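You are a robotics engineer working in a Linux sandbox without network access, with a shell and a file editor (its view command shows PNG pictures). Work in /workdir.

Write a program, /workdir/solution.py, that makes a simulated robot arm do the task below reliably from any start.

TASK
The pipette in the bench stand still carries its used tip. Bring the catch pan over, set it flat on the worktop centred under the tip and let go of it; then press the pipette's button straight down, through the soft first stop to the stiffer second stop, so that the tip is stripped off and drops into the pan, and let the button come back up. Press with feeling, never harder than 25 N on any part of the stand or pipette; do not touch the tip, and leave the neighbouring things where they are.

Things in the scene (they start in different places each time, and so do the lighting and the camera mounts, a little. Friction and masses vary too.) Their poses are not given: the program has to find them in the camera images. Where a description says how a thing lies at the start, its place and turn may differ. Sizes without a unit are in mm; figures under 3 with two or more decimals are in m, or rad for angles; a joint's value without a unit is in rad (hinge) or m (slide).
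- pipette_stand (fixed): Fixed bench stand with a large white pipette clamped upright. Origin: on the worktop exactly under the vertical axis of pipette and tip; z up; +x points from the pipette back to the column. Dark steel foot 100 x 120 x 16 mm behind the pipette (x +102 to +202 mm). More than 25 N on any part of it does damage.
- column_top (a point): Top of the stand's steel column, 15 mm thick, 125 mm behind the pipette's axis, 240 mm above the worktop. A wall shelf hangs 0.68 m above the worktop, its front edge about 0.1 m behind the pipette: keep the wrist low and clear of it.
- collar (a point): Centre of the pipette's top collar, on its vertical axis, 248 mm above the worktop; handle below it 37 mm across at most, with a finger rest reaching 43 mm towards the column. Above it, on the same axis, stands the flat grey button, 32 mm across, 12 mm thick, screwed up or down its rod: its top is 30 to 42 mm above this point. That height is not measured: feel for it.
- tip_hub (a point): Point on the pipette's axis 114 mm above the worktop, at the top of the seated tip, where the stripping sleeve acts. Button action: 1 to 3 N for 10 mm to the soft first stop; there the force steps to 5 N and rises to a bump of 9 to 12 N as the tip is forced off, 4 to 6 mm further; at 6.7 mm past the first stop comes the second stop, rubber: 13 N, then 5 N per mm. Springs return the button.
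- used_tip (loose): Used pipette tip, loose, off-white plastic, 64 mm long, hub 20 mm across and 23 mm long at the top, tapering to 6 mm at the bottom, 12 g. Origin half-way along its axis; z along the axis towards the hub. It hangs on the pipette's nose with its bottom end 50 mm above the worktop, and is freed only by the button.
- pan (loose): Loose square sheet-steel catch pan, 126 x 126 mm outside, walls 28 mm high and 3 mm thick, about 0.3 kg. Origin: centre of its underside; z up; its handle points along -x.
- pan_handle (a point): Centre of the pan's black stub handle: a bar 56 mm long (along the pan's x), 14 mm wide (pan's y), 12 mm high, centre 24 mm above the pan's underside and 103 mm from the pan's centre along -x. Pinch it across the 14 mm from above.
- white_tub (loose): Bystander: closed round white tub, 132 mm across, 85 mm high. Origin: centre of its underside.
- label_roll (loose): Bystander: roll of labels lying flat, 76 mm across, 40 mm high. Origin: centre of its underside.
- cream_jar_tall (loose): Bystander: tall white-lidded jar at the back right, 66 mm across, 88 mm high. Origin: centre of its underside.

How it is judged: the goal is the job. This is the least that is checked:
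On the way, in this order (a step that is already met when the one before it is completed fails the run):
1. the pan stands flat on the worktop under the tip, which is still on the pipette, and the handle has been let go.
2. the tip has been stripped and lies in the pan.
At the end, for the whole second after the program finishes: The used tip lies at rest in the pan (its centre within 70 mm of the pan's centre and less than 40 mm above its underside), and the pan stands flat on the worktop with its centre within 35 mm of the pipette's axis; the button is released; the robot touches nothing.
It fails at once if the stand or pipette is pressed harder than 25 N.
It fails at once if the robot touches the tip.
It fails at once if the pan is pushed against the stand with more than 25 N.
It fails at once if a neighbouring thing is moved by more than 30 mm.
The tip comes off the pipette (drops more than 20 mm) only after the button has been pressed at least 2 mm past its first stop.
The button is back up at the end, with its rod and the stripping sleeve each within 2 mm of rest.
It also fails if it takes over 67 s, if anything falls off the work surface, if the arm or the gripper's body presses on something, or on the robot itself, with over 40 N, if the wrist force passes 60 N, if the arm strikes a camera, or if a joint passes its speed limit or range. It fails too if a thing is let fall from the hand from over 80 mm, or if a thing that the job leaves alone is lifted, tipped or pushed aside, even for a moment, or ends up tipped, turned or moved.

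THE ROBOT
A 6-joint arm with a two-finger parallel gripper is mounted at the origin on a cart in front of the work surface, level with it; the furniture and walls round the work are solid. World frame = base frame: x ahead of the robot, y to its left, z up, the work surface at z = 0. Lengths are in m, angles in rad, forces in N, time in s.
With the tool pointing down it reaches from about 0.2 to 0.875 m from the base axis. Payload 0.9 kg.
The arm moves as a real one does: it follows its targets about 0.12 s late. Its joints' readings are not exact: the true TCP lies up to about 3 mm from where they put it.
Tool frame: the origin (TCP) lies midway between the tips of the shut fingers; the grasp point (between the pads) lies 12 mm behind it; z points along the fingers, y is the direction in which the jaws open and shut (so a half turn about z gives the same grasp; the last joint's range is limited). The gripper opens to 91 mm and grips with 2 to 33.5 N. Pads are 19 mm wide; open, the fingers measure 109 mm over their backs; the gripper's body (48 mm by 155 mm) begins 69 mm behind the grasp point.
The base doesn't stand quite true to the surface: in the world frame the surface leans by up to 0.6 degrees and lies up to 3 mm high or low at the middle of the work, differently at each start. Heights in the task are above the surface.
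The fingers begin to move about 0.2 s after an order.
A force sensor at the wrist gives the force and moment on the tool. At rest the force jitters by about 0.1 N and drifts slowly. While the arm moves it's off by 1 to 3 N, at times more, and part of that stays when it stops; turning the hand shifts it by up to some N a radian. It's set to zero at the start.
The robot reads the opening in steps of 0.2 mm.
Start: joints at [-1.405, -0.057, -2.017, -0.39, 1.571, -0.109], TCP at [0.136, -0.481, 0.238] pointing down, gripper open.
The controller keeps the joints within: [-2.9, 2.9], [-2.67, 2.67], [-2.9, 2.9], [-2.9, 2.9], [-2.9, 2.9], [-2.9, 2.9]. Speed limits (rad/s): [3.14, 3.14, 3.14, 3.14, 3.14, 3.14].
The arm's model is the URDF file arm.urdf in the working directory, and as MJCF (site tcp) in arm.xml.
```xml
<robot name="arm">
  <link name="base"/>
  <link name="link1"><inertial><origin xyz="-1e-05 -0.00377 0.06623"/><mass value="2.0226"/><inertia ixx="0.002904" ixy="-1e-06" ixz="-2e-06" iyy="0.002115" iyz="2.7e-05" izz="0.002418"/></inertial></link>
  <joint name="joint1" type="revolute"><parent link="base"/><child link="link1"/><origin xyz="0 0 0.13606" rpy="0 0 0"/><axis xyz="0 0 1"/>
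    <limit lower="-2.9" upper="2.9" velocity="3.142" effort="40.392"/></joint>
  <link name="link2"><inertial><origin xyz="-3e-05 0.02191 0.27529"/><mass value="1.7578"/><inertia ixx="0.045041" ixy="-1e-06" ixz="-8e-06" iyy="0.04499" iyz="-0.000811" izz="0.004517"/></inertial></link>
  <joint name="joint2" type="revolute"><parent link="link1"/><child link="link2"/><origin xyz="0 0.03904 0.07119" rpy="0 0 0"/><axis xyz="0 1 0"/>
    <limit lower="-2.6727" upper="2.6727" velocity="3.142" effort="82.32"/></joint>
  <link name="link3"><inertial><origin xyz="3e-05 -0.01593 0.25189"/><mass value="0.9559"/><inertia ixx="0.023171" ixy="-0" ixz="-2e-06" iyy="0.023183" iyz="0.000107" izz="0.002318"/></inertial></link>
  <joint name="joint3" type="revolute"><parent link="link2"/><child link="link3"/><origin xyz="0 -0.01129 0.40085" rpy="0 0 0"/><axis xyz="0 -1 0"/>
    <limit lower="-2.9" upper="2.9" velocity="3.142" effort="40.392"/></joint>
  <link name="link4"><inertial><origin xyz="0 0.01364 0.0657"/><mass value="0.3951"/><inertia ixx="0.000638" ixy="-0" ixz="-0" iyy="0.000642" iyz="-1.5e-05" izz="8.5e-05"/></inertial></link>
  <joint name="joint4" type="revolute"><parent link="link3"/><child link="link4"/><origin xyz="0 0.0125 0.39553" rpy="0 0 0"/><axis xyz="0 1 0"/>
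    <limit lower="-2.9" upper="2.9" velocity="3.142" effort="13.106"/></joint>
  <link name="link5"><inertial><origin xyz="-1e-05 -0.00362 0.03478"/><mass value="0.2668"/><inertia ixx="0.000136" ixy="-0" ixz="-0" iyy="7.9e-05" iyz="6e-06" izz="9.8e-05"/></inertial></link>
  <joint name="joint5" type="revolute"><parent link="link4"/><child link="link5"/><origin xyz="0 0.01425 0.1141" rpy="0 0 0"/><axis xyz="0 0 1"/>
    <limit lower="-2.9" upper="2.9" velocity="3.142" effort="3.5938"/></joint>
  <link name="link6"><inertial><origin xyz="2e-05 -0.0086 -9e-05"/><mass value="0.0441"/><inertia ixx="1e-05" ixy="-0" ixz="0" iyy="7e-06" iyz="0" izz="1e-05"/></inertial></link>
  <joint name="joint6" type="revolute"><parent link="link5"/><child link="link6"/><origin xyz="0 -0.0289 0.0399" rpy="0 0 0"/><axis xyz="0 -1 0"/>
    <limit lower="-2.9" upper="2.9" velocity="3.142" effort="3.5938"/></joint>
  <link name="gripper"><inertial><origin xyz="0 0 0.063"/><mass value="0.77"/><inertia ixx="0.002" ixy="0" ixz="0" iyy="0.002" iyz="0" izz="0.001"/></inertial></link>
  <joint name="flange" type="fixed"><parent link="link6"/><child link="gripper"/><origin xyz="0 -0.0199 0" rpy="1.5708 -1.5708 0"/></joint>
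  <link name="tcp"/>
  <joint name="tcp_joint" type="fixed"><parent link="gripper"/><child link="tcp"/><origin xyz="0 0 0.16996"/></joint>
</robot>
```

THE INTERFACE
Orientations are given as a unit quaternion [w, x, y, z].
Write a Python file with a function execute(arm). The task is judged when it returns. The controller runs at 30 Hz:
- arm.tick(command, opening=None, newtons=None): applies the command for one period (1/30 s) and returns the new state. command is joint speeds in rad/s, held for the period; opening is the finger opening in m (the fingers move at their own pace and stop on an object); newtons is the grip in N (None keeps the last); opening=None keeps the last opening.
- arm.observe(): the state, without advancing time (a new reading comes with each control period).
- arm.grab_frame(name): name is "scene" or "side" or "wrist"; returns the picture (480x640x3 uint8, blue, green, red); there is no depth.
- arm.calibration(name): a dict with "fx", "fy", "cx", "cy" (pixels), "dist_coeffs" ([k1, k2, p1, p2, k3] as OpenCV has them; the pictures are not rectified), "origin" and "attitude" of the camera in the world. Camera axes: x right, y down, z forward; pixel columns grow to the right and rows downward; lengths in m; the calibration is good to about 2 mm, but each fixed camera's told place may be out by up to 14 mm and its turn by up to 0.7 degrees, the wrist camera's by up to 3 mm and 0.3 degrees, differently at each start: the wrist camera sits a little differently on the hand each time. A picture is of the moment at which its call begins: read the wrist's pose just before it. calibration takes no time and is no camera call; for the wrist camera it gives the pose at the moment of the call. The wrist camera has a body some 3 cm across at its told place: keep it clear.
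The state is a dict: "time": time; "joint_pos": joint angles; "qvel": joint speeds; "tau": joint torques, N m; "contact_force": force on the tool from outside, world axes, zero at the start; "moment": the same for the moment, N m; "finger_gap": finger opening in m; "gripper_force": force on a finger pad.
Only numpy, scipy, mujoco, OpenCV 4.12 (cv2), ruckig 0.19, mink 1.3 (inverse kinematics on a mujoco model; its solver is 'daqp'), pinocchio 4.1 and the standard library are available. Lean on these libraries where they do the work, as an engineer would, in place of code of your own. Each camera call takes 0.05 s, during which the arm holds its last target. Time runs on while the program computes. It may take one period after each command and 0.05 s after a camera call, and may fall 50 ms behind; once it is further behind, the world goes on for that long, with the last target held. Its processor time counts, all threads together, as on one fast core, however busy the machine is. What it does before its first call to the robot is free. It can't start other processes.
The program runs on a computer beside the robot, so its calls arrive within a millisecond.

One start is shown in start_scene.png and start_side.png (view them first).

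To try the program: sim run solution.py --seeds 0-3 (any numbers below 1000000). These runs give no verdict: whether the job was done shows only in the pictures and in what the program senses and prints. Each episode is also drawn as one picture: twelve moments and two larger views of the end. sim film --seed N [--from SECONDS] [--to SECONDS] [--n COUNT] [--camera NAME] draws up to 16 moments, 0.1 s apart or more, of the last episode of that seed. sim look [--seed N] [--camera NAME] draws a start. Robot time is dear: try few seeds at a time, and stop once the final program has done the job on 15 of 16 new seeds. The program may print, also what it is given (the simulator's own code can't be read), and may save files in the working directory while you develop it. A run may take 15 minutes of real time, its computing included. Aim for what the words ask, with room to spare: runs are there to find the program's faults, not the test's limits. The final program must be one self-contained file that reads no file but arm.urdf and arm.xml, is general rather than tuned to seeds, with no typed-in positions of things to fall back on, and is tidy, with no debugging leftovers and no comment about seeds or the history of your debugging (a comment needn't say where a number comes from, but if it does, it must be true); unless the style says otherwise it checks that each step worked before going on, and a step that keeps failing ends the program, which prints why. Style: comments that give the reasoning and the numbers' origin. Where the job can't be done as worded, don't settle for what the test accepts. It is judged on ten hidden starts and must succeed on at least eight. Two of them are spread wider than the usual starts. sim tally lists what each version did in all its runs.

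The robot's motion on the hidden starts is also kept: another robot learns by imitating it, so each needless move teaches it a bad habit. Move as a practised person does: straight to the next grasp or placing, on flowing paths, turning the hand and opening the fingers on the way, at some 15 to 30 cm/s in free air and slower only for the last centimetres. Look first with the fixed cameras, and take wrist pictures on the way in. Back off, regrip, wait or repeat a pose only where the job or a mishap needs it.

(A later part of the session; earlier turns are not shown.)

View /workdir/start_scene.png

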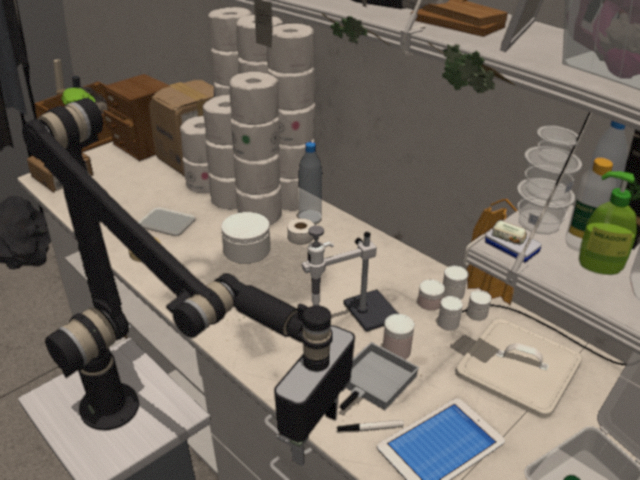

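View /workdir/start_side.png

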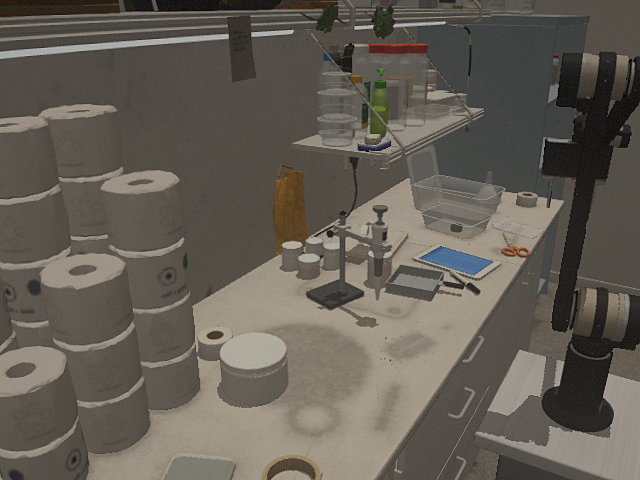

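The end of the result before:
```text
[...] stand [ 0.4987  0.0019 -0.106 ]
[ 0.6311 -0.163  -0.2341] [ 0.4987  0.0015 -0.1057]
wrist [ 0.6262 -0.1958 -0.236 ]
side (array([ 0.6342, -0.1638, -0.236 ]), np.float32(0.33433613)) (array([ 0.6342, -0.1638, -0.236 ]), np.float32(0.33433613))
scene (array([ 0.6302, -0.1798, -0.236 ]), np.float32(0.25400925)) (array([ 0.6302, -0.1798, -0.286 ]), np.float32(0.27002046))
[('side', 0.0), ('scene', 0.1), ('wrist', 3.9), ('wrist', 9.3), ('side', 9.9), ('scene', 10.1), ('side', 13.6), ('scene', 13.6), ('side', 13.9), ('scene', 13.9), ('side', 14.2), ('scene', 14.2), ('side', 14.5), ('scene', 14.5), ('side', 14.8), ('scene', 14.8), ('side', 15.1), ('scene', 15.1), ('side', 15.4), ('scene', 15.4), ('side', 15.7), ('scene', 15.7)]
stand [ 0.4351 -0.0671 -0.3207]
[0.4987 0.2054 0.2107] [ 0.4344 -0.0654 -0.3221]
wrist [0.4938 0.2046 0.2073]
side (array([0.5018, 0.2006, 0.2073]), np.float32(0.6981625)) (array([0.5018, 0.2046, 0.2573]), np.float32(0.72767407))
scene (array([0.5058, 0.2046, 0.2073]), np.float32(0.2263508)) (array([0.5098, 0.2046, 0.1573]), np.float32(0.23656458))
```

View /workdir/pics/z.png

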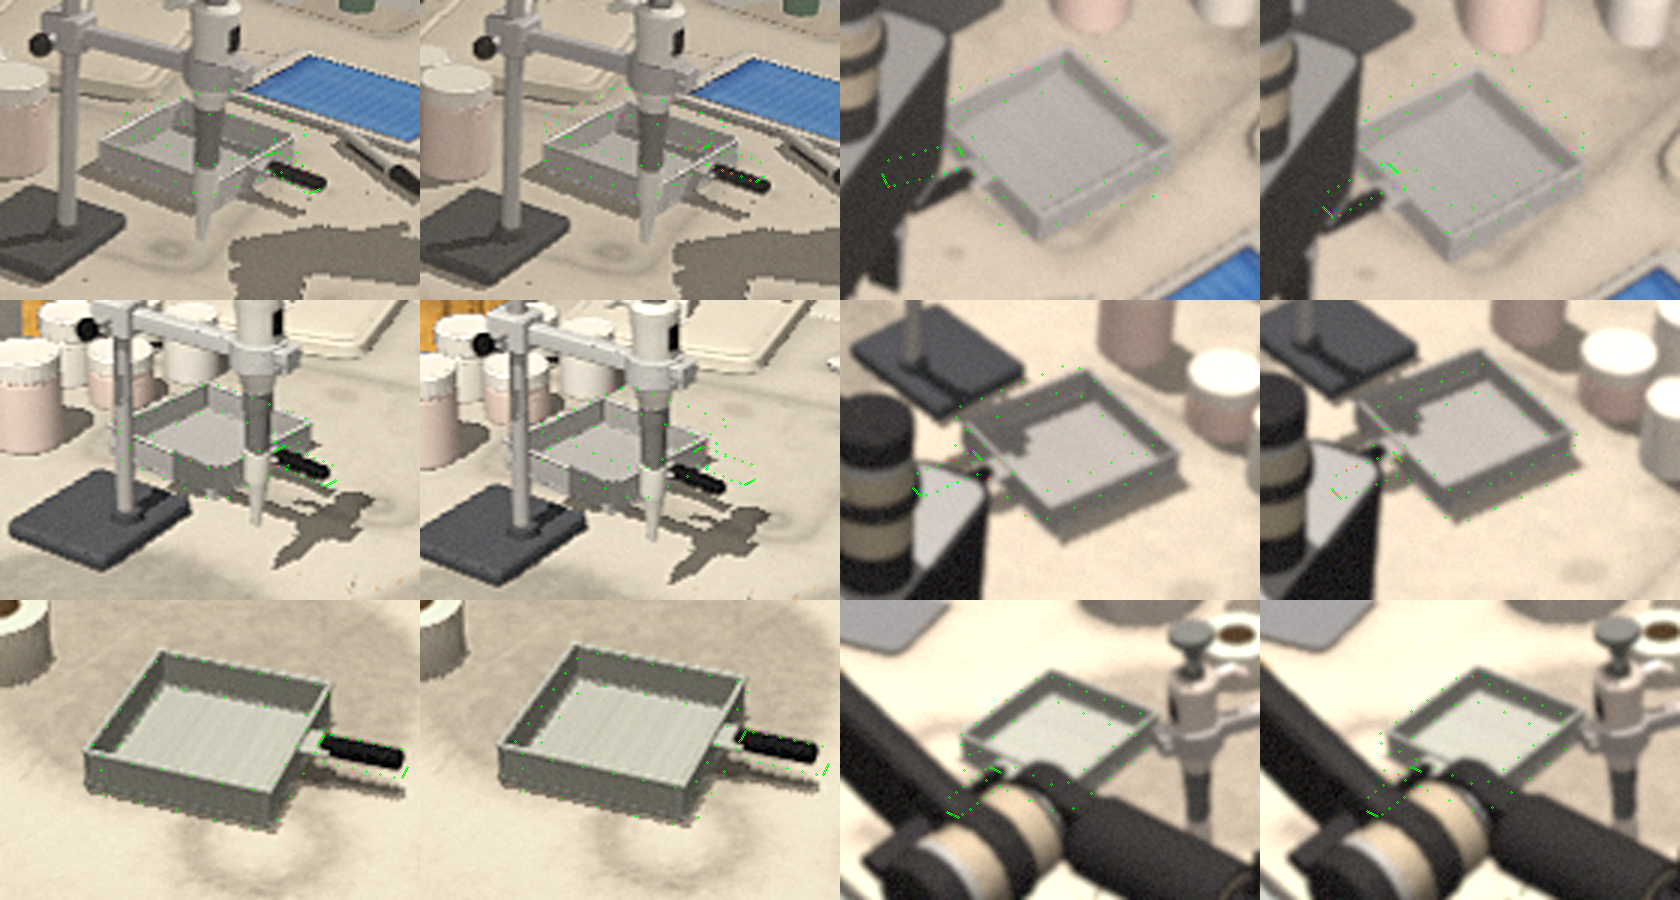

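```bash
cd /workdir; python - <<'E'
s=open('solution.py').read()
def rep(a,b):
    global s
    assert s.count(a)==1,(a,s.count(a)); s=s.replace(a,b)
def between(a,b,new):
    global s
    i=s.index(a);j=s.index(b,i); s=s[:i]+new+s[j:]
rep('''    return dark_box(-.103, .028, .007, .018, .030, 6 * k, eye)
''','''    """The handle is rounded: its outline is that of a 13 mm rod, cast along the sight onto its mid-plane."""
    half = .0065 * np.hypot(eye[1], eye[2] - .024) / (eye[2] - .024)
    sides = [line([-.128, side * half, .024], [-.078, side * half, .024], [0, side, 0], 1, 8 * k) for side in (1, -1)]
    ends = [line([-.103 + end * .028, -.003, .024], [-.103 + end * .028, .003, .024], [end, 0, 0], 1, 2 * k)
            for end in (1, -1)]
    return np.vstack(sides + ends)
''')
between("def dark_box","def rod(","")
rep('''    return dark_box(.152, .05, .06, 0., .016, 6 * k, eye)
''','''    """Outline of the dark foot: its near bottom edges and its far top edges."""
    return np.vstack([rectangle(.152, .05, .06, 0., 1, 6 * k, eye, near=True),
                      rectangle(.152, .05, .06, .016, 1, 6 * k, eye, near=False)])
''')
rep('''    def bystanders(self''','''    def find_button(self, view, reach=.04, cell=.0005):
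        """Update the stand from a wrist view of the button. Its knurled rim has no steady edge
        direction, so it is sought as a plain disc with edges of any direction all round."""
        half, (x, y, yaw) = round((reach + .018) / cell), self["stand"]
        offsets = cell * np.moveaxis(np.mgrid[-half:half + 1, -half:half + 1], 0, -1)
        plane = np.dstack([offsets + [x, y], np.full(offsets.shape[:2], BUTTON_TOP)]).astype(np.float32)
        warped = cv2.remap(cv2.GaussianBlur(view.shade, (0, 0), 1.), view.pixels(plane, *self.camera(view, self.x)),
                           None, cv2.INTER_LINEAR, borderValue=np.nan)
        slope = np.hypot(cv2.Sobel(warped, -1, 1, 0), cv2.Sobel(warped, -1, 0, 1)) / 8
        edginess = np.nan_to_num(np.tanh(slope / .03) ** 2, nan=.5)
        margin = round(reach / cell)
        radius = np.linalg.norm(offsets[margin:-margin, margin:-margin], axis=-1)
        rim, face = np.abs(radius - .016) < .001, radius < .014
        scores = cv2.matchTemplate(edginess, (rim / rim.sum() - 2 * face / face.sum()).astype(np.float32), cv2.TM_CCORR)
        self.dbg = scores
        if scores.max() < .35:
            return False
        shift = cell * (np.array(np.unravel_index(scores.argmax(), scores.shape)) - margin)
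        # The fingers share this camera's errors, so it must outweigh whatever was believed before.
        self.loosen("stand", [.01, .01, .01])
        self.loosen("wrist", [.0007] * 3 + [.0015] * 3)
        self.fit(view, "stand", stand_top_edges, np.array([x + shift[0], y + shift[1], yaw]))
        return True

    def tie_to_pan(self, views):
        """Once the wrist camera has measured the pan, its place in each fixed view shows that camera's
        error, and so corrects the stand. The clearest view goes first; the other must agree with it."""
        reach = .055
        for view in sorted(views, key=lambda v: -self.search_near(v, pan_edges, self["pan"], reach, [0.], .002)[1]):
            if self.refine([view], "pan", pan_edges, reach, turn=0.):
                reach = .012

    def bystanders(self''')
between("    def sight_button(self","    def rise_to_button","")
rep("            self.sight_button(view)\n","            self.button_seen = scene.find_button(view)\n")
rep('self.sight_button(robot.look("wrist"))','self.button_seen = self.scene.find_button(robot.look("wrist"))')
rep("reach, turn=.15, cell=.002):","reach, turn=.15):")
rep("self[thing], reach, turns, cell))","self[thing], reach, turns))")
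rep("def search_near(self, view, model, pose, reach, turns, cell):","def search_near(self, view, model, pose, reach, turns, cell=.002):")
rep("reach, [0.], .002)[1]","reach, [0.])[1]")
between("    def find(self","    def loosen",'''    def search(self, views, score, disagreement):
        """A thing's rough pose anywhere on the worktop, from views that may differ by `disagreement`.
        `score(sweep)` makes one view's score from whichever sweeps tell this thing from the rest."""
        cell, joint = .003, 0.
        width = 2 * round(disagreement / (4 * cell)) + 1
        for view in views:
            def sweep(part, contrast=.03):
                return np.maximum(self.sweep(view, part, BENCH_LO, BENCH_HI, YAWS, cell, contrast), 0)
            joint += maximum_filter(score(sweep), (3, width, width))
        # The widening leaves a flat peak: take its middle.
        k, i, j = np.argwhere(joint == joint.max()).mean(0)
        return np.append(BENCH_LO + 2 * cell * np.array([i, j]), np.interp(k, range(len(YAWS)), YAWS))

    def find_stand(self, views):
        # Uncorrected, each camera may misplace a thing by 14 mm and 0.7 degrees, seen at a slant.
        self.restart("stand", self.search(views, lambda sweep: sweep(stand_edges), .075))
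        if not self.refine(views, "stand", stand_edges, .045):
            raise Failed("the pipette's stand is not to be seen on the worktop")

    def find_pan(self, views):
        """Only roughly: from afar its parallel edges are easily confused, and a wrong fit would spoil
        the cameras' corrections. The scores are multiplied so that parallel lines alone count for
        nothing. The black handle has more contrast than a shadow; 0.1 is added as it may be hidden."""
        self.restart("pan", self.search(views, lambda sweep: (
            sweep(walls_along(0)) * sweep(walls_along(1)) * (sweep(handle_edges, .15) + .1)), .024))

''')
rep('''pan_edges, .045, turn=.35)
            self.views.append(view)
''','''pan_edges, .06, turn=.35)
            self.wrist_view = view
''')
rep("        self.views = []           # the pictures in which the neighbours are looked for\n","        self.views = []           # the fixed cameras' pictures from before the pan is touched\n        self.wrist_view = None    # the wrist camera's, from above the pan\n")
rep("def obstacles(self):","def obstacles(self, views):")
rep("self.scene.bystanders(self.views)","self.scene.bystanders(views)")
rep('self.scene["stand"][:2], self.obstacles())','self.scene["stand"][:2], self.obstacles(self.views))')
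rep('''        axis, cylinders = scene["stand"][:2], self.obstacles()
''','''        scene.tie_to_pan(self.views)
        axis, cylinders = scene["stand"][:2], self.obstacles(self.views + [self.wrist_view])
''')
rep('''            robot.follow(np.array([self.hand_on_handle(*pose) for pose in path]), speed=.22)
''','''            hand = np.array([self.hand_on_handle(*pose) for pose in path])
            robot.follow(hand - hand[0] + robot.pose, speed=.22)
''')
open('solution.py','w').write(s)
t=open('dev/t7.py').read()
a=t.index("    r=Robot");b=t.index("        u=sc.project")
t=t[:a]+'''    r=Robot(m,A(F));j=Job(r);j.survey();sc=j.scene;p0=sc['pan'];t=time.process_time();sc.refine([r.look('wrist')],'pan',pan_edges,.06,.35);t=time.process_time()-t
    print(sd,'pan moved',sc['pan']-p0,f'{t:.3f}',end=' ');s0=sc['stand'];p0=sc['pan'];sc.tie_to_pan(j.views);print('tie',sc['stand']-s0,sc['pan']-p0,sc['bench'])
    sc0=sc
    for f in F[3:5]:
        if f[0]!='wrist':break
        j.scene=sc=copy.deepcopy(sc0);v=r.look('wrist');s0=sc['stand']
        t=time.process_time();ok=sc.find_button(v);t=time.process_time()-t
        M=getattr(sc,'dbg',np.zeros((30,30))).copy();a,b=np.unravel_index(M.argmax(),M.shape);m1=M.max();M[max(0,a-12):a+13,max(0,b-12):b+13]=0
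        print('     button',ok,f'{m1:.2f} {M.max():.2f}',sc['stand']-s0,sc['button'],f'{t:.3f}')
'''+t[b:]
open('dev/t7.py','w').write(t)
t=open('dev/t4.py').read().replace("j.obstacles()","j.obstacles(j.views)");open('dev/t4.py','w').write(t)
E
export OPENBLAS_NUM_THREADS=1; python dev/t7.py 1 0 2 16 117; cp pics/z.png pics/z2.png; python dev/t4.py | cut -c1-52 | paste - - 
```

View /workdir/pics/z2.png

```text
1 pan moved [-0.0073 -0.0004 -0.0028] 0.019 tie [-0.0047  0.0045 -0.0009] [ 0.0002 -0.0001  0.0011] [-0.0005  0.0002  0.0015]
     button True 0.68 0.21 [ 0.0023 -0.0018  0.0052] [-0.0022] 0.011
0 pan moved [ 0.004  -0.0058  0.0363] 0.019 tie [-0.0012 -0.0073  0.0067] [-0.     -0.0001 -0.0011] [-0.0001  0.003  -0.0017]
     button True 0.63 0.21 [-0.0022 -0.0026  0.0074] [0.0007] 0.009
2 pan moved [-0.0044 -0.0247  0.0044] 0.018 tie [-0.0061 -0.0236  0.0104] [ 0.0002  0.0005 -0.0005] [-0.0003  0.0029 -0.0008]
     button True 0.73 0.28 [-0.0034  0.0002 -0.0043] [0.0012] 0.009
16 pan moved [-0.012   0.0005  0.008 ] 0.018 tie [-0.0072  0.0015 -0.0019] [0.0003 0.     0.0011] [0.0007 0.0008 0.0011]
     button True 0.71 0.22 [-0.0018  0.005  -0.0069] [-0.0018] 0.009
117 pan moved [ 0.0111 -0.0152 -0.0433] 0.019 tie [ 0.0173 -0.0274  0.0349] [-0.0002  0.0001 -0.0001] [-0.0004  0.0007 -0.0003]
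     button True 0.81 0.34 [ 0.0018 -0.0038  0.0167] [-0.0003] 0.009
     button True 0.82 0.28 [ 0.0019 -0.004   0.0168] [-0.0003] 0.009
  1 [ 0.466  0.273 -0.05 ] [ 0.584  0.046 -0.237] of	  0 [ 0.523 -0.315 -0.5  ] [ 0.535 -0.016 -0.108] of
  2 [ 0.631 -0.171 -0.25 ] [ 0.499  0.002 -0.107] of	  3 [ 0.487 -0.222 -0.05 ] [0.542 0.014 0.064] off 0
  5 [ 0.529 -0.285 -0.4  ] [ 0.598  0.015 -0.298] of	  4 [0.502 0.345 0.2  ] [ 0.568  0.017 -0.353] off 0
  6 [ 0.556 -0.249  0.2  ] [ 0.478 -0.061 -0.039] of	8 a neighbour stands where the pan must go, and it m
  7 [ 0.565  0.168 -0.6  ] [ 0.485 -0.051 -0.265] of	  9 [ 0.499 -0.162 -0.4  ] [0.437 0.101 0.254] off 0
 10 [ 0.583  0.21  -0.45 ] [ 0.456 -0.075 -0.371] of	 11 [ 0.484  0.237 -0.15 ] [ 0.584  0.052 -0.265] of
 12 [0.499 0.165 0.1  ] [ 0.529  0.051 -0.265] off 0	 13 [0.577 0.15  0.25 ] [ 0.479 -0.052 -0.18 ] off 0
 14 [ 0.613  0.177 -0.3  ] [ 0.577 -0.052 -0.001] of	 15 [0.493 0.306 0.15 ] [ 0.46   0.022 -0.434] off 0
 17 [0.52  0.327 0.3  ] [ 0.454 -0.022  0.04 ] off 0	 16 [0.505 0.207 0.15 ] [ 0.435 -0.067 -0.319] off 0
 18 [0.571 0.189 0.4  ] [ 0.559  0.081 -0.258] off 0	 19 [ 0.55   0.168 -0.4  ] [ 0.575  0.077 -0.209] of
 20 [ 0.472 -0.309 -0.5  ] [0.538 0.029 0.149] off 0	 21 [ 0.496 -0.186  0.   ] [ 0.571  0.02  -0.236] of
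 22 [ 0.538  0.252 -0.4  ] [ 0.542 -0.046 -0.058] of	 23 [0.478 0.24  0.05 ] [ 0.506  0.074 -0.276] off 0
102 [ 0.514 -0.189  0.05 ] [ 0.562 -0.081  0.026] of	101 [ 0.484 -0.246  0.4  ] [0.531 0.059 0.276] off 0
100 [ 0.565 -0.144  0.1  ] [ 0.594  0.014 -0.291] of	103 [0.496 0.222 0.25 ] [ 0.428 -0.124  0.111] off 0
104 [ 0.628 -0.144  0.4  ] [ 0.512  0.064 -0.041] of	107 [ 0.448 -0.288 -0.5  ] [0.433 0.032 0.154] off 0
105 [0.514 0.261 0.4  ] [0.509 0.093 0.096] off 0.00	106 [ 0.523 -0.216 -0.25 ] [ 0.567 -0.115  0.279] of
108 [ 0.628  0.192 -0.15 ] [ 0.442 -0.034 -0.269] of	110 [ 0.49  -0.291 -0.35 ] [0.547 0.07  0.087] off 0
109 [ 0.484 -0.318 -0.1  ] [ 0.469  0.034 -0.012] of	111 [ 0.451 -0.279  0.05 ] [ 0.562 -0.116  0.06 ] of
112 [0.553 0.267 0.35 ] [ 0.464 -0.076 -0.428] off 0	113 [0.595 0.177 0.1  ] [ 0.523 -0.07   0.165] off 0
114 [ 0.592 -0.294 -0.5  ] [ 0.569 -0.034 -0.441] of	115 [ 0.445 -0.324 -0.5  ] [0.494 0.051 0.177] off 0
116 [ 0.592  0.216 -0.4  ] [0.521 0.049 0.172] off 0	117 [ 0.496 -0.318 -0.15 ] [ 0.392 -0.09  -0.158] of
119 [ 0.439 -0.285  0.2  ] [ 0.551 -0.067 -0.275] of	118 [0.484 0.324 0.6  ] [ 0.508 -0.04  -0.239] off 0
121 [ 0.643  0.093 -0.5  ] [ 0.56  -0.083 -0.186] of	120 [ 0.523 -0.351  0.1  ] [ 0.572 -0.09  -0.113] of
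122 [0.529 0.21  0.   ] [ 0.478 -0.03  -0.171] off 0	123 [0.598 0.195 0.1  ] [0.509 0.005 0.03 ] off 0.00
124 [ 0.502 -0.219 -0.5  ] [0.452 0.12  0.308] off 0	125 [ 0.553 -0.138  0.55 ] [ 0.565  0.015 -0.045] of
126 [ 0.49  -0.228 -0.1  ] [ 0.459  0.073 -0.033] of	127 [ 0.505 -0.342 -0.4  ] [0.542 0.027 0.288] off 0
129 [0.532 0.174 0.2  ] [0.585 0.047 0.555] off 0.00	128 [ 0.616  0.117 -0.15 ] [ 0.53  -0.055 -0.292] of
131 [ 0.451  0.252 -0.3  ] [0.555 0.081 0.082] off 0	130 [ 0.49  -0.267  0.3  ] [ 0.576 -0.044 -0.034] of
```

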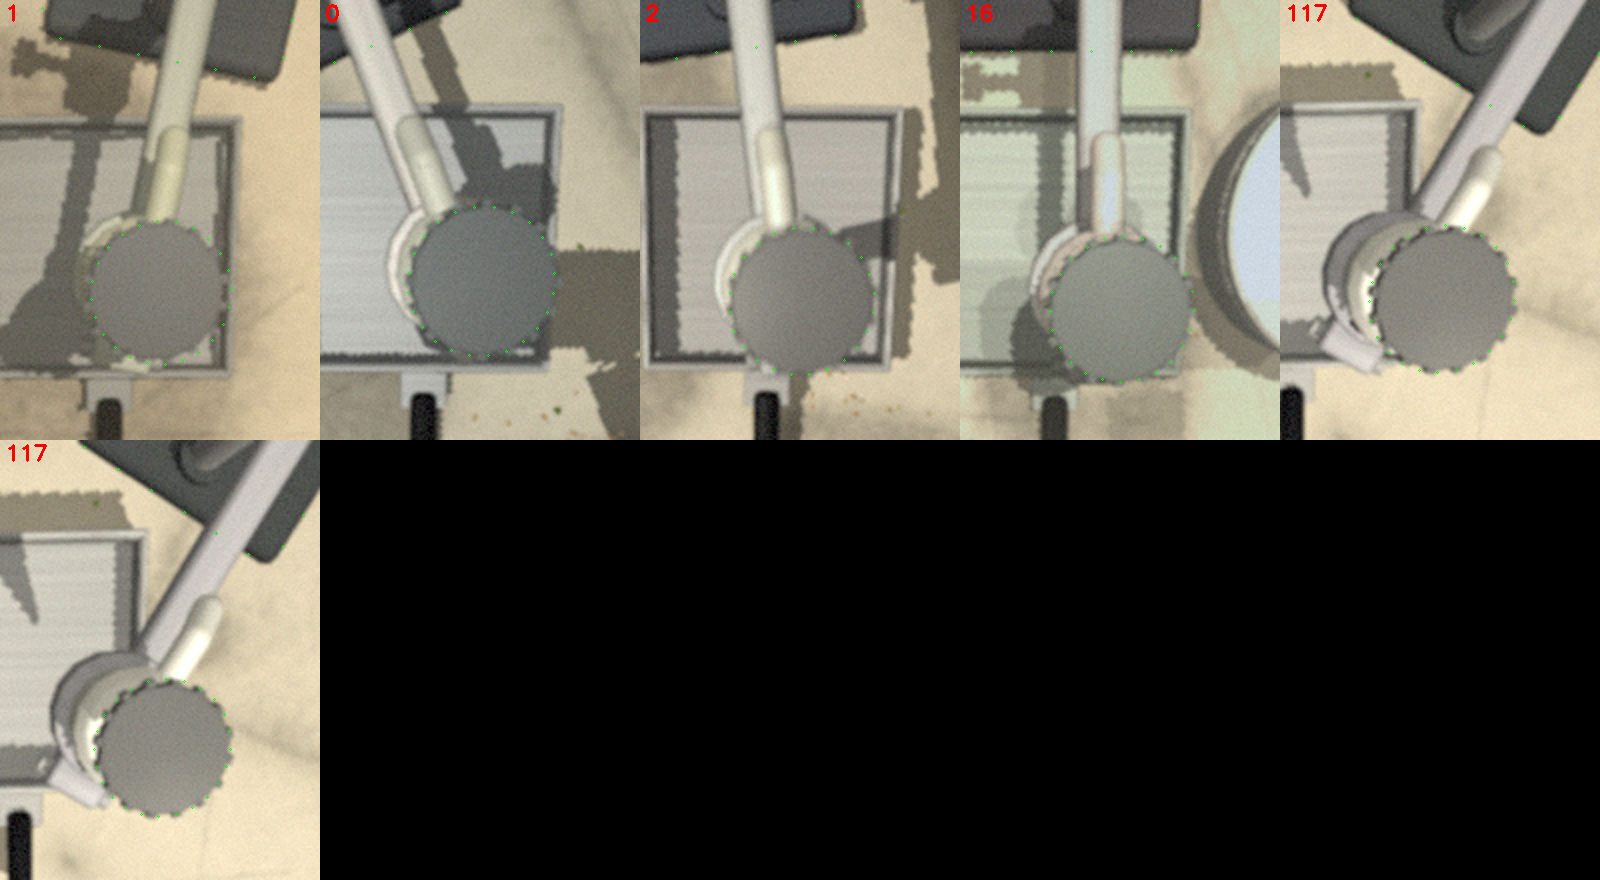

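```bash
cd /workdir; sed -i '/self.dbg = scores/d; s/GRASP = np.array(\[-.100, 0., .023\])  # grasp point in the pan.s frame: the middle of the handle/GRASP = np.array([-.100, 0., .024])  # grasp point in the pan'"'"'s frame: near the middle of the handle/' solution.py
cat > dev/t9.py <<'E'
exec(open('dev/t7.py').read().split('for sd in')[0])
for sd in sys.argv[1:]:
    L=pickle.load(open(f'data/s{sd}.pkl','rb'));F=L['frames'];r=Robot(m,A(F));p=r.tcp(F[-1][3]['joint_pos'])[0]
    for n in('side','scene'):
        G=[f for f in F[4:] if f[0]==n];row=[]
        for f in G[:10]:
            v=View(*f[:3]);u=v.pixels(np.array([[*p[:2],.04]]),v.origin,v.axes)[0].astype(int);row.append(cv2.putText(cv2.resize(f[2][u[1]-45:u[1]+45,u[0]-48:u[0]+48],None,fx=2,fy=2,interpolation=cv2.INTER_CUBIC),f"{f[3]['time']:.1f}",(3,15),0,.5,(0,0,255)))
        tiles.append(np.hstack(row+[0*row[0]]*(10-len(row))))
cv2.imwrite('pics/z2.png',np.vstack(tiles))
E
sed -i 's/^r=Robot(mujoco.MjModel.from_xml_path(.arm.xml.))/class A:\n    def observe(s):return L["frames"][0][3]\nr=Robot(mujoco.MjModel.from_xml_path("arm.xml"),A())/; s/^q=L\[.frames.\]\[0\]\[3\]\[.joint_pos.\].copy()/q=Robot.START/' dev/show.py
python dev/t9.py 16 0 2; python dev/show.py 0 1.5 14 3 | awk 'NR%3==1' | cut -c1-110
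```

View /workdir/pics/z2.png

```text
1.50 [ 205.8 -434.9  250.3] [25.2 16.8  3.2] v0.259 [-0.1  1.  -0. ] [0.01 0.03 0.  ] 44.0 0 0.044
1.60 [ 227.6 -420.4  252.7] [25.4 17.   2.4] v0.265 [-0.4  1.   0.4] [0.02 0.03 0.  ] 44.0 0 0.044
1.70 [ 249.9 -405.6  254.5] [25.1 16.8  1.4] v0.270 [-0.4  0.  -0.1] [ 0.01  0.03 -0.01] 44.0 0 0.044
1.80 [ 272.8 -390.4  255.3] [24.2 16.3  0.1] v0.278 [-1.2  0.8 -0.3] [0.03 0.04 0.  ] 44.0 0 0.044
1.90 [ 295.6 -375.2  255. ] [23.2 15.6 -1.5] v0.263 [ 0.1 -0.2  0.1] [ 0.03  0.06 -0.01] 44.0 0 0.044
2.00 [ 316.4 -361.3  253.4] [24.  16.1 -3.5] v0.246 [-0.3 -0.5  0.3] [ 0.04  0.06 -0.  ] 44.0 0 0.044
2.10 [ 337.9 -346.9  250.8] [23.5 15.7 -6.9] v0.263 [-0.8  0.   1.2] [0.05 0.09 0.  ] 44.0 0 0.044
2.20 [ 359.  -333.   245.3] [ 22.7  15.3 -10.5] v0.260 [-1.9 -0.5  0.4] [0.08 0.11 0.  ] 44.0 0 0.044
2.30 [ 379.4 -319.6  236.7] [ 21.1  14.3 -14.9] v0.260 [-0.7  1.1  1.1] [0.09 0.13 0.  ] 44.0 0 0.044
2.40 [ 398.3 -307.1  224. ] [ 18.2  12.6 -20.5] v0.261 [-0.6 -0.1 -0.5] [0.09 0.14 0.  ] 44.0 0 0.044
2.50 [ 414.5 -296.4  206.4] [ 13.4   9.5 -26.4] v0.265 [-1.2  0.  -0. ] [0.11 0.15 0.  ] 44.0 0 0.044
2.60 [ 426.5 -288.4  183.8] [  7.9   5.8 -30.4] v0.271 [-1.  -0.8 -0. ] [ 0.12  0.19 -0.  ] 44.0 0 0.044
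2.75 [ 435.9 -281.3  143.4] [  3.    1.5 -31.6] v0.289 [-0.8  1.4 -2.2] [ 0.15  0.28 -0.  ] 44.0 0 0.044
2.85 [ 439.6 -279.7  117.5] [  1.    0.9 -33.8] v0.284 [-0.3 -1.1  0.6] [0.09 0.21 0.  ] 44.0 0 0.044
2.95 [ 441.6 -278.5   89.3] [  0.3   0.1 -31.6] v0.279 [-0.1  0.   0.2] [0.09 0.23 0.01] 44.0 0 0.044
3.05 [ 442.7 -277.7   63.3] [ -0.3  -0.4 -26.6] v0.248 [-0.9 -1.1  0.4] [0.11 0.21 0.  ] 44.0 0 0.044
3.15 [ 442.4 -276.7   41.4] [ -0.   -1.4 -19.4] v0.206 [-0.5 -0.  -1.2] [ 0.11  0.24 -0.01] 44.0 0 0.044
3.25 [ 442.  -276.2   25.4] [  0.4  -2.  -12.2] v0.137 [-0.6 -0.5 -0.3] [ 0.1   0.24 -0.01] 44.0 0 0.044
3.35 [ 442.  -276.1   15.7] [ 0.4 -2.1 -5.8] v0.077 [-1.  -0.8 -0.4] [ 0.1   0.23 -0.  ] 44.0 0 0.044
3.45 [ 442.3 -276.3   11.4] [ 0.1 -1.8 -1.9] v0.030 [-1.  -0.2 -0.2] [ 0.1   0.22 -0.01] 44.0 0 0.044
3.69 [ 442.6 -277.3    9.7] [-0.2 -0.8 -0.2] v0.005 [-0.8 -0.2 -0.3] [ 0.1   0.22 -0.  ] 41.5 0 0.0
3.79 [ 442.4 -277.7    9.6] [-0.  -0.5 -0.1] v0.004 [-0.8 -0.1 -0.2] [0.1  0.23 0.01] 29.0 0 0.0
3.89 [ 442.2 -278.     9.5] [ 0.2 -0.2  0. ] v0.005 [-0.7 -0.2 -0.5] [-0.01  0.29 -0.05] 14.4 1 0.0
3.99 [ 442.2 -278.     9.5] [ 0.2 -0.1  0.2] v0.001 [-0.8  0.5  0. ] [0.12 0.22 0.02] 13.6 33 0.0
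4.09 [ 442.2 -278.     9.5] [ 0.2 -0.1  2.3] v0.001 [-0.6  0.1 -0.3] [0.09 0.17 0.01] 13.6 33 0.0
4.19 [ 442. -278.   11.] [0.  1.3 7.7] v0.029 [-0.3 -0.8 -2.2] [0.18 0.4  0.  ] 13.6 33 0.0
4.29 [ 440.2 -276.8   16.7] [-0.2  8.6 11.4] v0.082 [-0.7 -0.2 -3. ] [0.25 0.51 0.  ] 13.6 33 0.0
4.39 [ 438.5 -269.8   25.5] [-2.2 18.7  7.9] v0.137 [-1.  -0.3 -2.3] [ 0.2   0.48 -0.  ] 13.6 33 0.0
4.49 [ 435.4 -254.3   30.8] [-3.4 24.2  3.8] v0.186 [-0.6  0.1 -2.8] [ 0.22  0.5  -0.03] 13.6 33 0.0
4.59 [ 431.5 -234.3   32.8] [-3.5 25.9  2. ] v0.211 [-0.1 -0.4 -3.2] [ 0.23  0.51 -0.01] 13.6 33 0.0
4.69 [ 427.6 -212.9   33.4] [-3.2 26.2  1.5] v0.219 [-1.4 -1.5 -2.1] [0.25 0.53 0.  ] 13.6 33 0.0
4.79 [ 424.2 -191.    33.6] [-2.8 26.1  1.4] v0.222 [-1.  -0.7 -2.8] [ 0.26  0.55 -0.  ] 13.6 33 0.0
4.89 [ 421.3 -168.8   33.7] [-2.3 25.8  1.3] v0.223 [-0.5 -0.6 -2. ] [ 0.26  0.53 -0.  ] 13.6 33 0.0
4.99 [ 419.5 -146.4   33.3] [-1.9 24.6 -3.3] v0.227 [ 0.2 -0.4 -2.3] [ 0.27  0.58 -0.01] 13.6 33 0.0
5.09 [ 418.8 -124.2   30.1] [-1.8 23.4 -6.6] v0.216 [-1.2  0.  -3.3] [0.25 0.51 0.  ] 13.6 33 0.0
5.19 [ 417.7 -103.3   24.9] [-0.  24.5 -2.5] v0.213 [-1.3 -1.7 -3.3] [ 0.26  0.56 -0.  ] 13.6 33 0.0
5.29 [418.1 -82.5  22.9] [ 2.1 25.5 -0.4] v0.212 [-0.5 -1.2 -3. ] [ 0.22  0.56 -0.05] 13.6 33 0.0
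5.39 [420.2 -60.4  22.2] [ 4.8 24.8  0.3] v0.224 [-1.5  0.4 -3. ] [ 0.22  0.5  -0.  ] 13.6 33 0.0
5.49 [423.8 -37.9  21.2] [ 8.8 22.4  1.5] v0.229 [-1.3  0.2 -1.6] [0.33 0.56 0.03] 13.6 33 0.0
5.59 [430.6 -18.3  21.1] [10.5 18.9  1.6] v0.202 [-1.9  0.7 -1.9] [0.27 0.54 0.01] 13.6 33 0.0
5.69 [438.3  -1.8  21.1] [ 8.6 13.8  0.7] v0.168 [-0.3  0.3 -1.5] [0.3  0.52 0.02] 13.6 33 0.0
5.79 [444.5  10.2  21.3] [ 4.5  7.7 -1.9] v0.114 [-0.2 -0.5 -1.6] [0.3  0.48 0.05] 13.6 33 0.0
5.89 [447.4  16.5  19.7] [ 2.   2.9 -1.6] v0.054 [-0.7 -0.4 -2. ] [0.29 0.51 0.03] 13.6 33 0.0
5.99 [448.3  18.8  18.4] [ 1.1  0.7 -0.9] v0.018 [-0.4  0.4 -2.4] [0.26 0.52 0.01] 13.6 33 0.0
6.09 [448.5  19.3  17. ] [ 0.9  0.2 -1.3] v0.014 [-0.6 -0.  -2.5] [0.28 0.53 0.01] 13.6 33 0.0
6.19 [448.8  19.3  15.5] [ 0.6  0.2 -1.6] v0.016 [-0.8 -0.4 -2.5] [ 0.25  0.52 -0.01] 13.6 33 0.0
6.29 [448.9  19.3  13.8] [ 0.5  0.2 -1.7] v0.017 [-1.1 -0.6 -2.3] [ 0.26  0.54 -0.  ] 13.6 33 0.0
6.39 [449.2  19.2  12.3] [ 0.2  0.3 -2. ] v0.015 [-0.8 -0.3 -1.6] [0.19 0.4  0.  ] 13.6 33 0.0
6.49 [449.8  19.1  11.2] [-0.4  0.4 -2.7] v0.011 [-1.9  0.1  1.3] [ 0.08  0.27 -0.02] 13.6 33 0.0
6.59 [451.   18.8  10.7] [-1.5  0.7 -3.4] v0.012 [-2.3  0.5  5.3] [-0.03  0.02 -0.02] 13.6 33 0.044
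6.69 [451.6  18.4  10.5] [-2.2  1.1 -3.2] v0.006 [-2.1  0.8  7.1] [-0.03 -0.08  0.02] 13.6 33 0.044
6.79 [451.3  19.2   9.3] [-1.9  0.3 -2. ] v0.046 [-1.3  0.1 -0.8] [0.18 0.25 0.03] 15.3 0 0.044
6.89 [450.6  19.5   8.1] [-1.2 -0.  -0.8] v0.009 [-0.7 -0.   0.3] [0.12 0.23 0.01] 27.4 0 0.044
6.99 [450.   19.5   7.6] [-0.6  0.   0.8] v0.008 [-0.5 -0.1  0.1] [0.09 0.22 0.  ] 40.6 0 0.044
7.09 [449.1  19.4   7.9] [0.3 0.1 5.7] v0.017 [-1.1  0.1 -0.5] [0.1  0.22 0.01] 43.6 0 0.044
7.19 [448.8  19.5  12.8] [ 0.6  0.  11.8] v0.067 [-0.7  0.1 -0.2] [ 0.11  0.23 -0.  ] 44.0 0 0.044
7.29 [448.9  19.5  23.2] [ 0.5 -0.  18.4] v0.122 [-1.3 -0.2 -1.3] [0.09 0.23 0.  ] 44.0 0 0.044
7.39 [449.1  19.6  39.2] [ 0.3 -0.1 25.2] v0.179 [-1.2  0.3  0.7] [0.11 0.24 0.  ] 44.0 0 0.044
7.49 [448.8  19.7  60.4] [ 0.7 -0.2 30.8] v0.222 [-1.1  0.3  0.2] [ 0.12  0.22 -0.  ] 44.0 0 0.0
7.59 [448.7  19.9  85.5] [ 0.7 -0.4 33.6] v0.262 [-0.8 -0.1 -0.9] [0.11 0.22 0.01] 44.0 0 0.0
7.69 [449.   19.9 112.6] [ 0.4 -0.5 34.3] v0.273 [-1.7  0.3  0.1] [ 0.08  0.2  -0.  ] 42.3 0 0.0
7.79 [449.2  20.  140.1] [ 0.2 -0.5 34.5] v0.274 [-0.7  0.5 -0. ] [ 0.08  0.2  -0.01] 30.2 0 0.0
7.89 [449.4  20.  167.5] [ 0.  -0.5 34.6] v0.274 [-0.1  0.8  0.4] [ 0.08  0.18 -0.01] 15.7 0 0.0
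7.99 [449.5  20.  194.9] [-0.1 -0.5 34.5] v0.273 [-2.5 -1.  -0.5] [ 0.07  0.17 -0.  ] 2.9 0 0.0
8.09 [449.6  20.  222.2] [-0.2 -0.5 34.4] v0.272 [-1.3  0.4  0.4] [ 0.07  0.16 -0.  ] 0.5 0 0.0
8.19 [449.7  19.9 249.4] [ 0.6 -0.9 34.2] v0.271 [-1.2  1.   0.3] [0.03 0.12 0.  ] 0.5 0 0.0
8.29 [450.9  19.3 276.4] [ 4.  -2.8 33.4] v0.270 [-0.1  0.1 -0.8] [ 0.03  0.13 -0.  ] 0.5 0 0.0
8.39 [456.   16.7 303.4] [13.7 -8.1 27.1] v0.277 [-1.5 -0.2  1.5] [ 0.05  0.12 -0.  ] 0.5 0 0.0
8.49 [469.5   9.5 325. ] [ 23.  -13.3  14.2] v0.261 [-1.8  0.5  1.6] [0.02 0.09 0.01] 0.5 0 0.0
8.64 [499.2  -9.6 336.6] [ 21.9 -10.8  -6.8] v0.240 [-1.  -2.9  0.8] [-0.09  0.03 -0.01] 0.5 0 0.0
8.74 [515.1 -19.5 329.3] [ 13.   -5.9 -13.8] v0.197 [ 0.7 -0.4  1. ] [-0.   -0.01  0.02] 0.5 0 0.0
8.84 [524.3 -25.5 317.4] [  5.9  -1.2 -13. ] v0.139 [-0.8 -0.3 -0.2] [-0.03  0.01  0.01] 0.5 0 0.0
8.94 [528.3 -27.4 307.2] [ 2.3  0.4 -8.6] v0.099 [-1.3 -0.7 -0.3] [-0.01  0.01  0.01] 0.5 0 0.0
9.04 [529.6 -27.6 300.5] [ 1.   0.6 -4.5] v0.055 [-1.1 -0.4  0.4] [0.   0.03 0.01] 0.5 0 0.0
9.14 [530.2 -27.1 297.1] [ 0.5  0.1 -2.7] v0.025 [-0.7 -0.   0.5] [-0.02  0.02  0.01] 0.5 0 0.0
9.29 [530.5 -26.1 294.3] [ 0.2 -0.9 -2.1] v0.017 [-0.6 -0.3  0.1] [-0.    0.03 -0.  ] 0.5 0 0.0
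9.44 [530.5 -25.5 291.8] [ 0.1 -1.5 -1.8] v0.016 [-1.1  0.   0.7] [-0.    0.02  0.01] 0.5 0 0.0
9.54 [530.7 -25.9 290.3] [-0.  -1.1 -2.6] v0.013 [-1.1  0.2  1.2] [0.02 0.12 0.01] 0.5 1 0.0
9.64 [530.7 -26.  288.7] [-0.1 -1.  -3. ] v0.020 [-1.   0.1  2. ] [0.14 0.17 0.02] 0.5 1 0.0
9.74 [530.7 -26.1 286.5] [-0.1 -0.9 -2.9] v0.022 [-1.8  0.9  2.1] [0.21 0.16 0.02] 0.5 1 0.0
9.84 [530.7 -26.2 284.3] [-0.1 -0.8 -2.8] v0.022 [-1.5  1.3  2.8] [ 0.27  0.16 -0.01] 0.5 1 0.0
9.94 [530.7 -26.2 282.3] [-0.1 -0.7 -2.7] v0.020 [-1.6  1.9  2.6] [ 0.32  0.15 -0.  ] 0.5 1 0.0
10.04 [530.8 -26.3 280.4] [-0.2 -0.5 -2.8] v0.015 [-2.2  2.2  4.8] [ 0.38  0.24 -0.  ] 0.5 2 0.0
10.14 [531.  -26.4 279.4] [-0.5 -0.3 -3.5] v0.017 [-3.   2.7  5.5] [ 0.44  0.42 -0.  ] 0.5 3 0.0
10.24 [531.1 -26.4 278. ] [-0.7 -0.2 -3.8] v0.011 [-3.6  2.5  7.3] [0.46 0.5  0.  ] 0.5 3 0.0
10.34 [531.4 -26.4 277.6] [-1.1 -0.  -4.7] v0.005 [-4.9  2.4  9.1] [0.49 0.79 0.  ] 0.5 4 0.0
10.44 [531.6 -26.4 277.2] [-1.6  0.2 -5.5] v0.005 [-6.   3.1 11.1] [0.53 0.97 0.  ] 0.5 5 0.0
10.54 [531.4 -26.4 276.3] [-1.8  0.3 -5.5] v0.014 [-4.6  2.6  9.7] [ 0.5   0.79 -0.  ] 0.5 5 0.0
10.64 [530.8 -26.3 274.1] [-1.4  0.3 -4.7] v0.020 [-2.2  1.8  7. ] [0.44 0.27 0.  ] 0.5 3 0.0
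10.74 [531.2 -26.4 273.6] [-1.7  0.6 -5.6] v0.004 [-3.3  1.9  9.9] [0.42 0.5  0.01] 0.5 5 0.0
10.84 [531.5 -26.6 273.5] [-2.2  0.8 -6.5] v0.003 [-4.6  2.2 11.8] [0.43 0.71 0.02] 0.5 6 0.0
10.94 [531.7 -26.6 273.3] [-2.6  0.9 -7.1] v0.003 [-5.4  2.3 13.3] [0.46 0.89 0.02] 0.5 7 0.0
11.04 [531.8 -26.7 273.1] [-3.1  1.1 -7.6] v0.003 [-5.7  2.3 14.3] [ 0.42  0.9  -0.  ] 0.5 7 0.0
11.14 [531.9 -26.7 272.8] [-3.5  1.3 -7.9] v0.003 [-6.2  2.1 15.4] [0.41 0.9  0.01] 0.5 8 0.0
11.24 [531.9 -26.7 272.7] [-3.8  1.4 -8.3] v0.001 [-5.7  2.3 15.5] [0.42 0.9  0.02] 0.5 8 0.0
11.34 [531.9 -26.7 272.6] [-4.1  1.6 -8.6] v0.001 [-5.4  2.4 15.8] [0.4  0.83 0.01] 0.5 8 0.0
11.44 [531.8 -26.7 272.6] [-4.3  1.6 -9. ] v0.001 [-5.1  2.  16.1] [0.37 0.76 0.02] 0.5 8 0.0
11.54 [531.7 -26.7 272.5] [-4.5  1.7 -9.3] v0.001 [-4.8  2.  16.3] [0.35 0.69 0.02] 0.5 8 0.0
11.64 [531.7 -26.6 272.5] [-4.4  1.7 -8.8] v0.001 [-4.7  1.8 16.8] [0.35 0.65 0.02] 0.5 8 0.0
11.74 [531.5 -26.6 272.7] [-4.2  1.7 -5.5] v0.005 [-3.5  1.5 15.5] [0.32 0.47 0.  ] 0.5 8 0.0
11.84 [530.5 -26.5 273.6] [-3.3  1.5  1.5] v0.019 [0.9 0.7 8.3] [ 0.2  -0.39  0.  ] 0.5 4 0.0
11.94 [530.  -26.4 277.3] [-2.7  1.5  7.6] v0.062 [4.4 0.7 5.4] [ 0.13 -0.86  0.01] 0.5 3 0.0
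12.04 [527.9 -26.5 283. ] [-0.7  1.5 11.9] v0.053 [ 1.2 -0.2  1.6] [ 0.02 -0.41  0.01] 0.5 1 0.0
12.14 [526.6 -26.3 290.4] [ 0.6  1.4 13. ] v0.085 [ 0.8 -0.3  0.8] [-0.01 -0.2   0.01] 0.5 1 0.0
12.24 [525.9 -26.2 297.8] [ 1.4  1.3 10.1] v0.075 [-0.8  0.3 -0.2] [0.02 0.03 0.  ] 0.5 0 0.0
12.34 [526.3 -26.1 304. ] [0.9 1.1 4.9] v0.050 [-0.7  0.2  0.4] [ 0.01  0.03 -0.  ] 0.5 0 0.0
12.54 [526.6 -25.4 307.5] [0.6 0.5 1.4] v0.007 [-0.7 -0.   0. ] [-0.    0.03  0.  ] 0.5 0 0.0
12.64 [526.7 -25.2 307.9] [0.5 0.3 0.9] v0.004 [-0.8 -0.   0.2] [0.   0.03 0.01] 0.5 0 0.0
```

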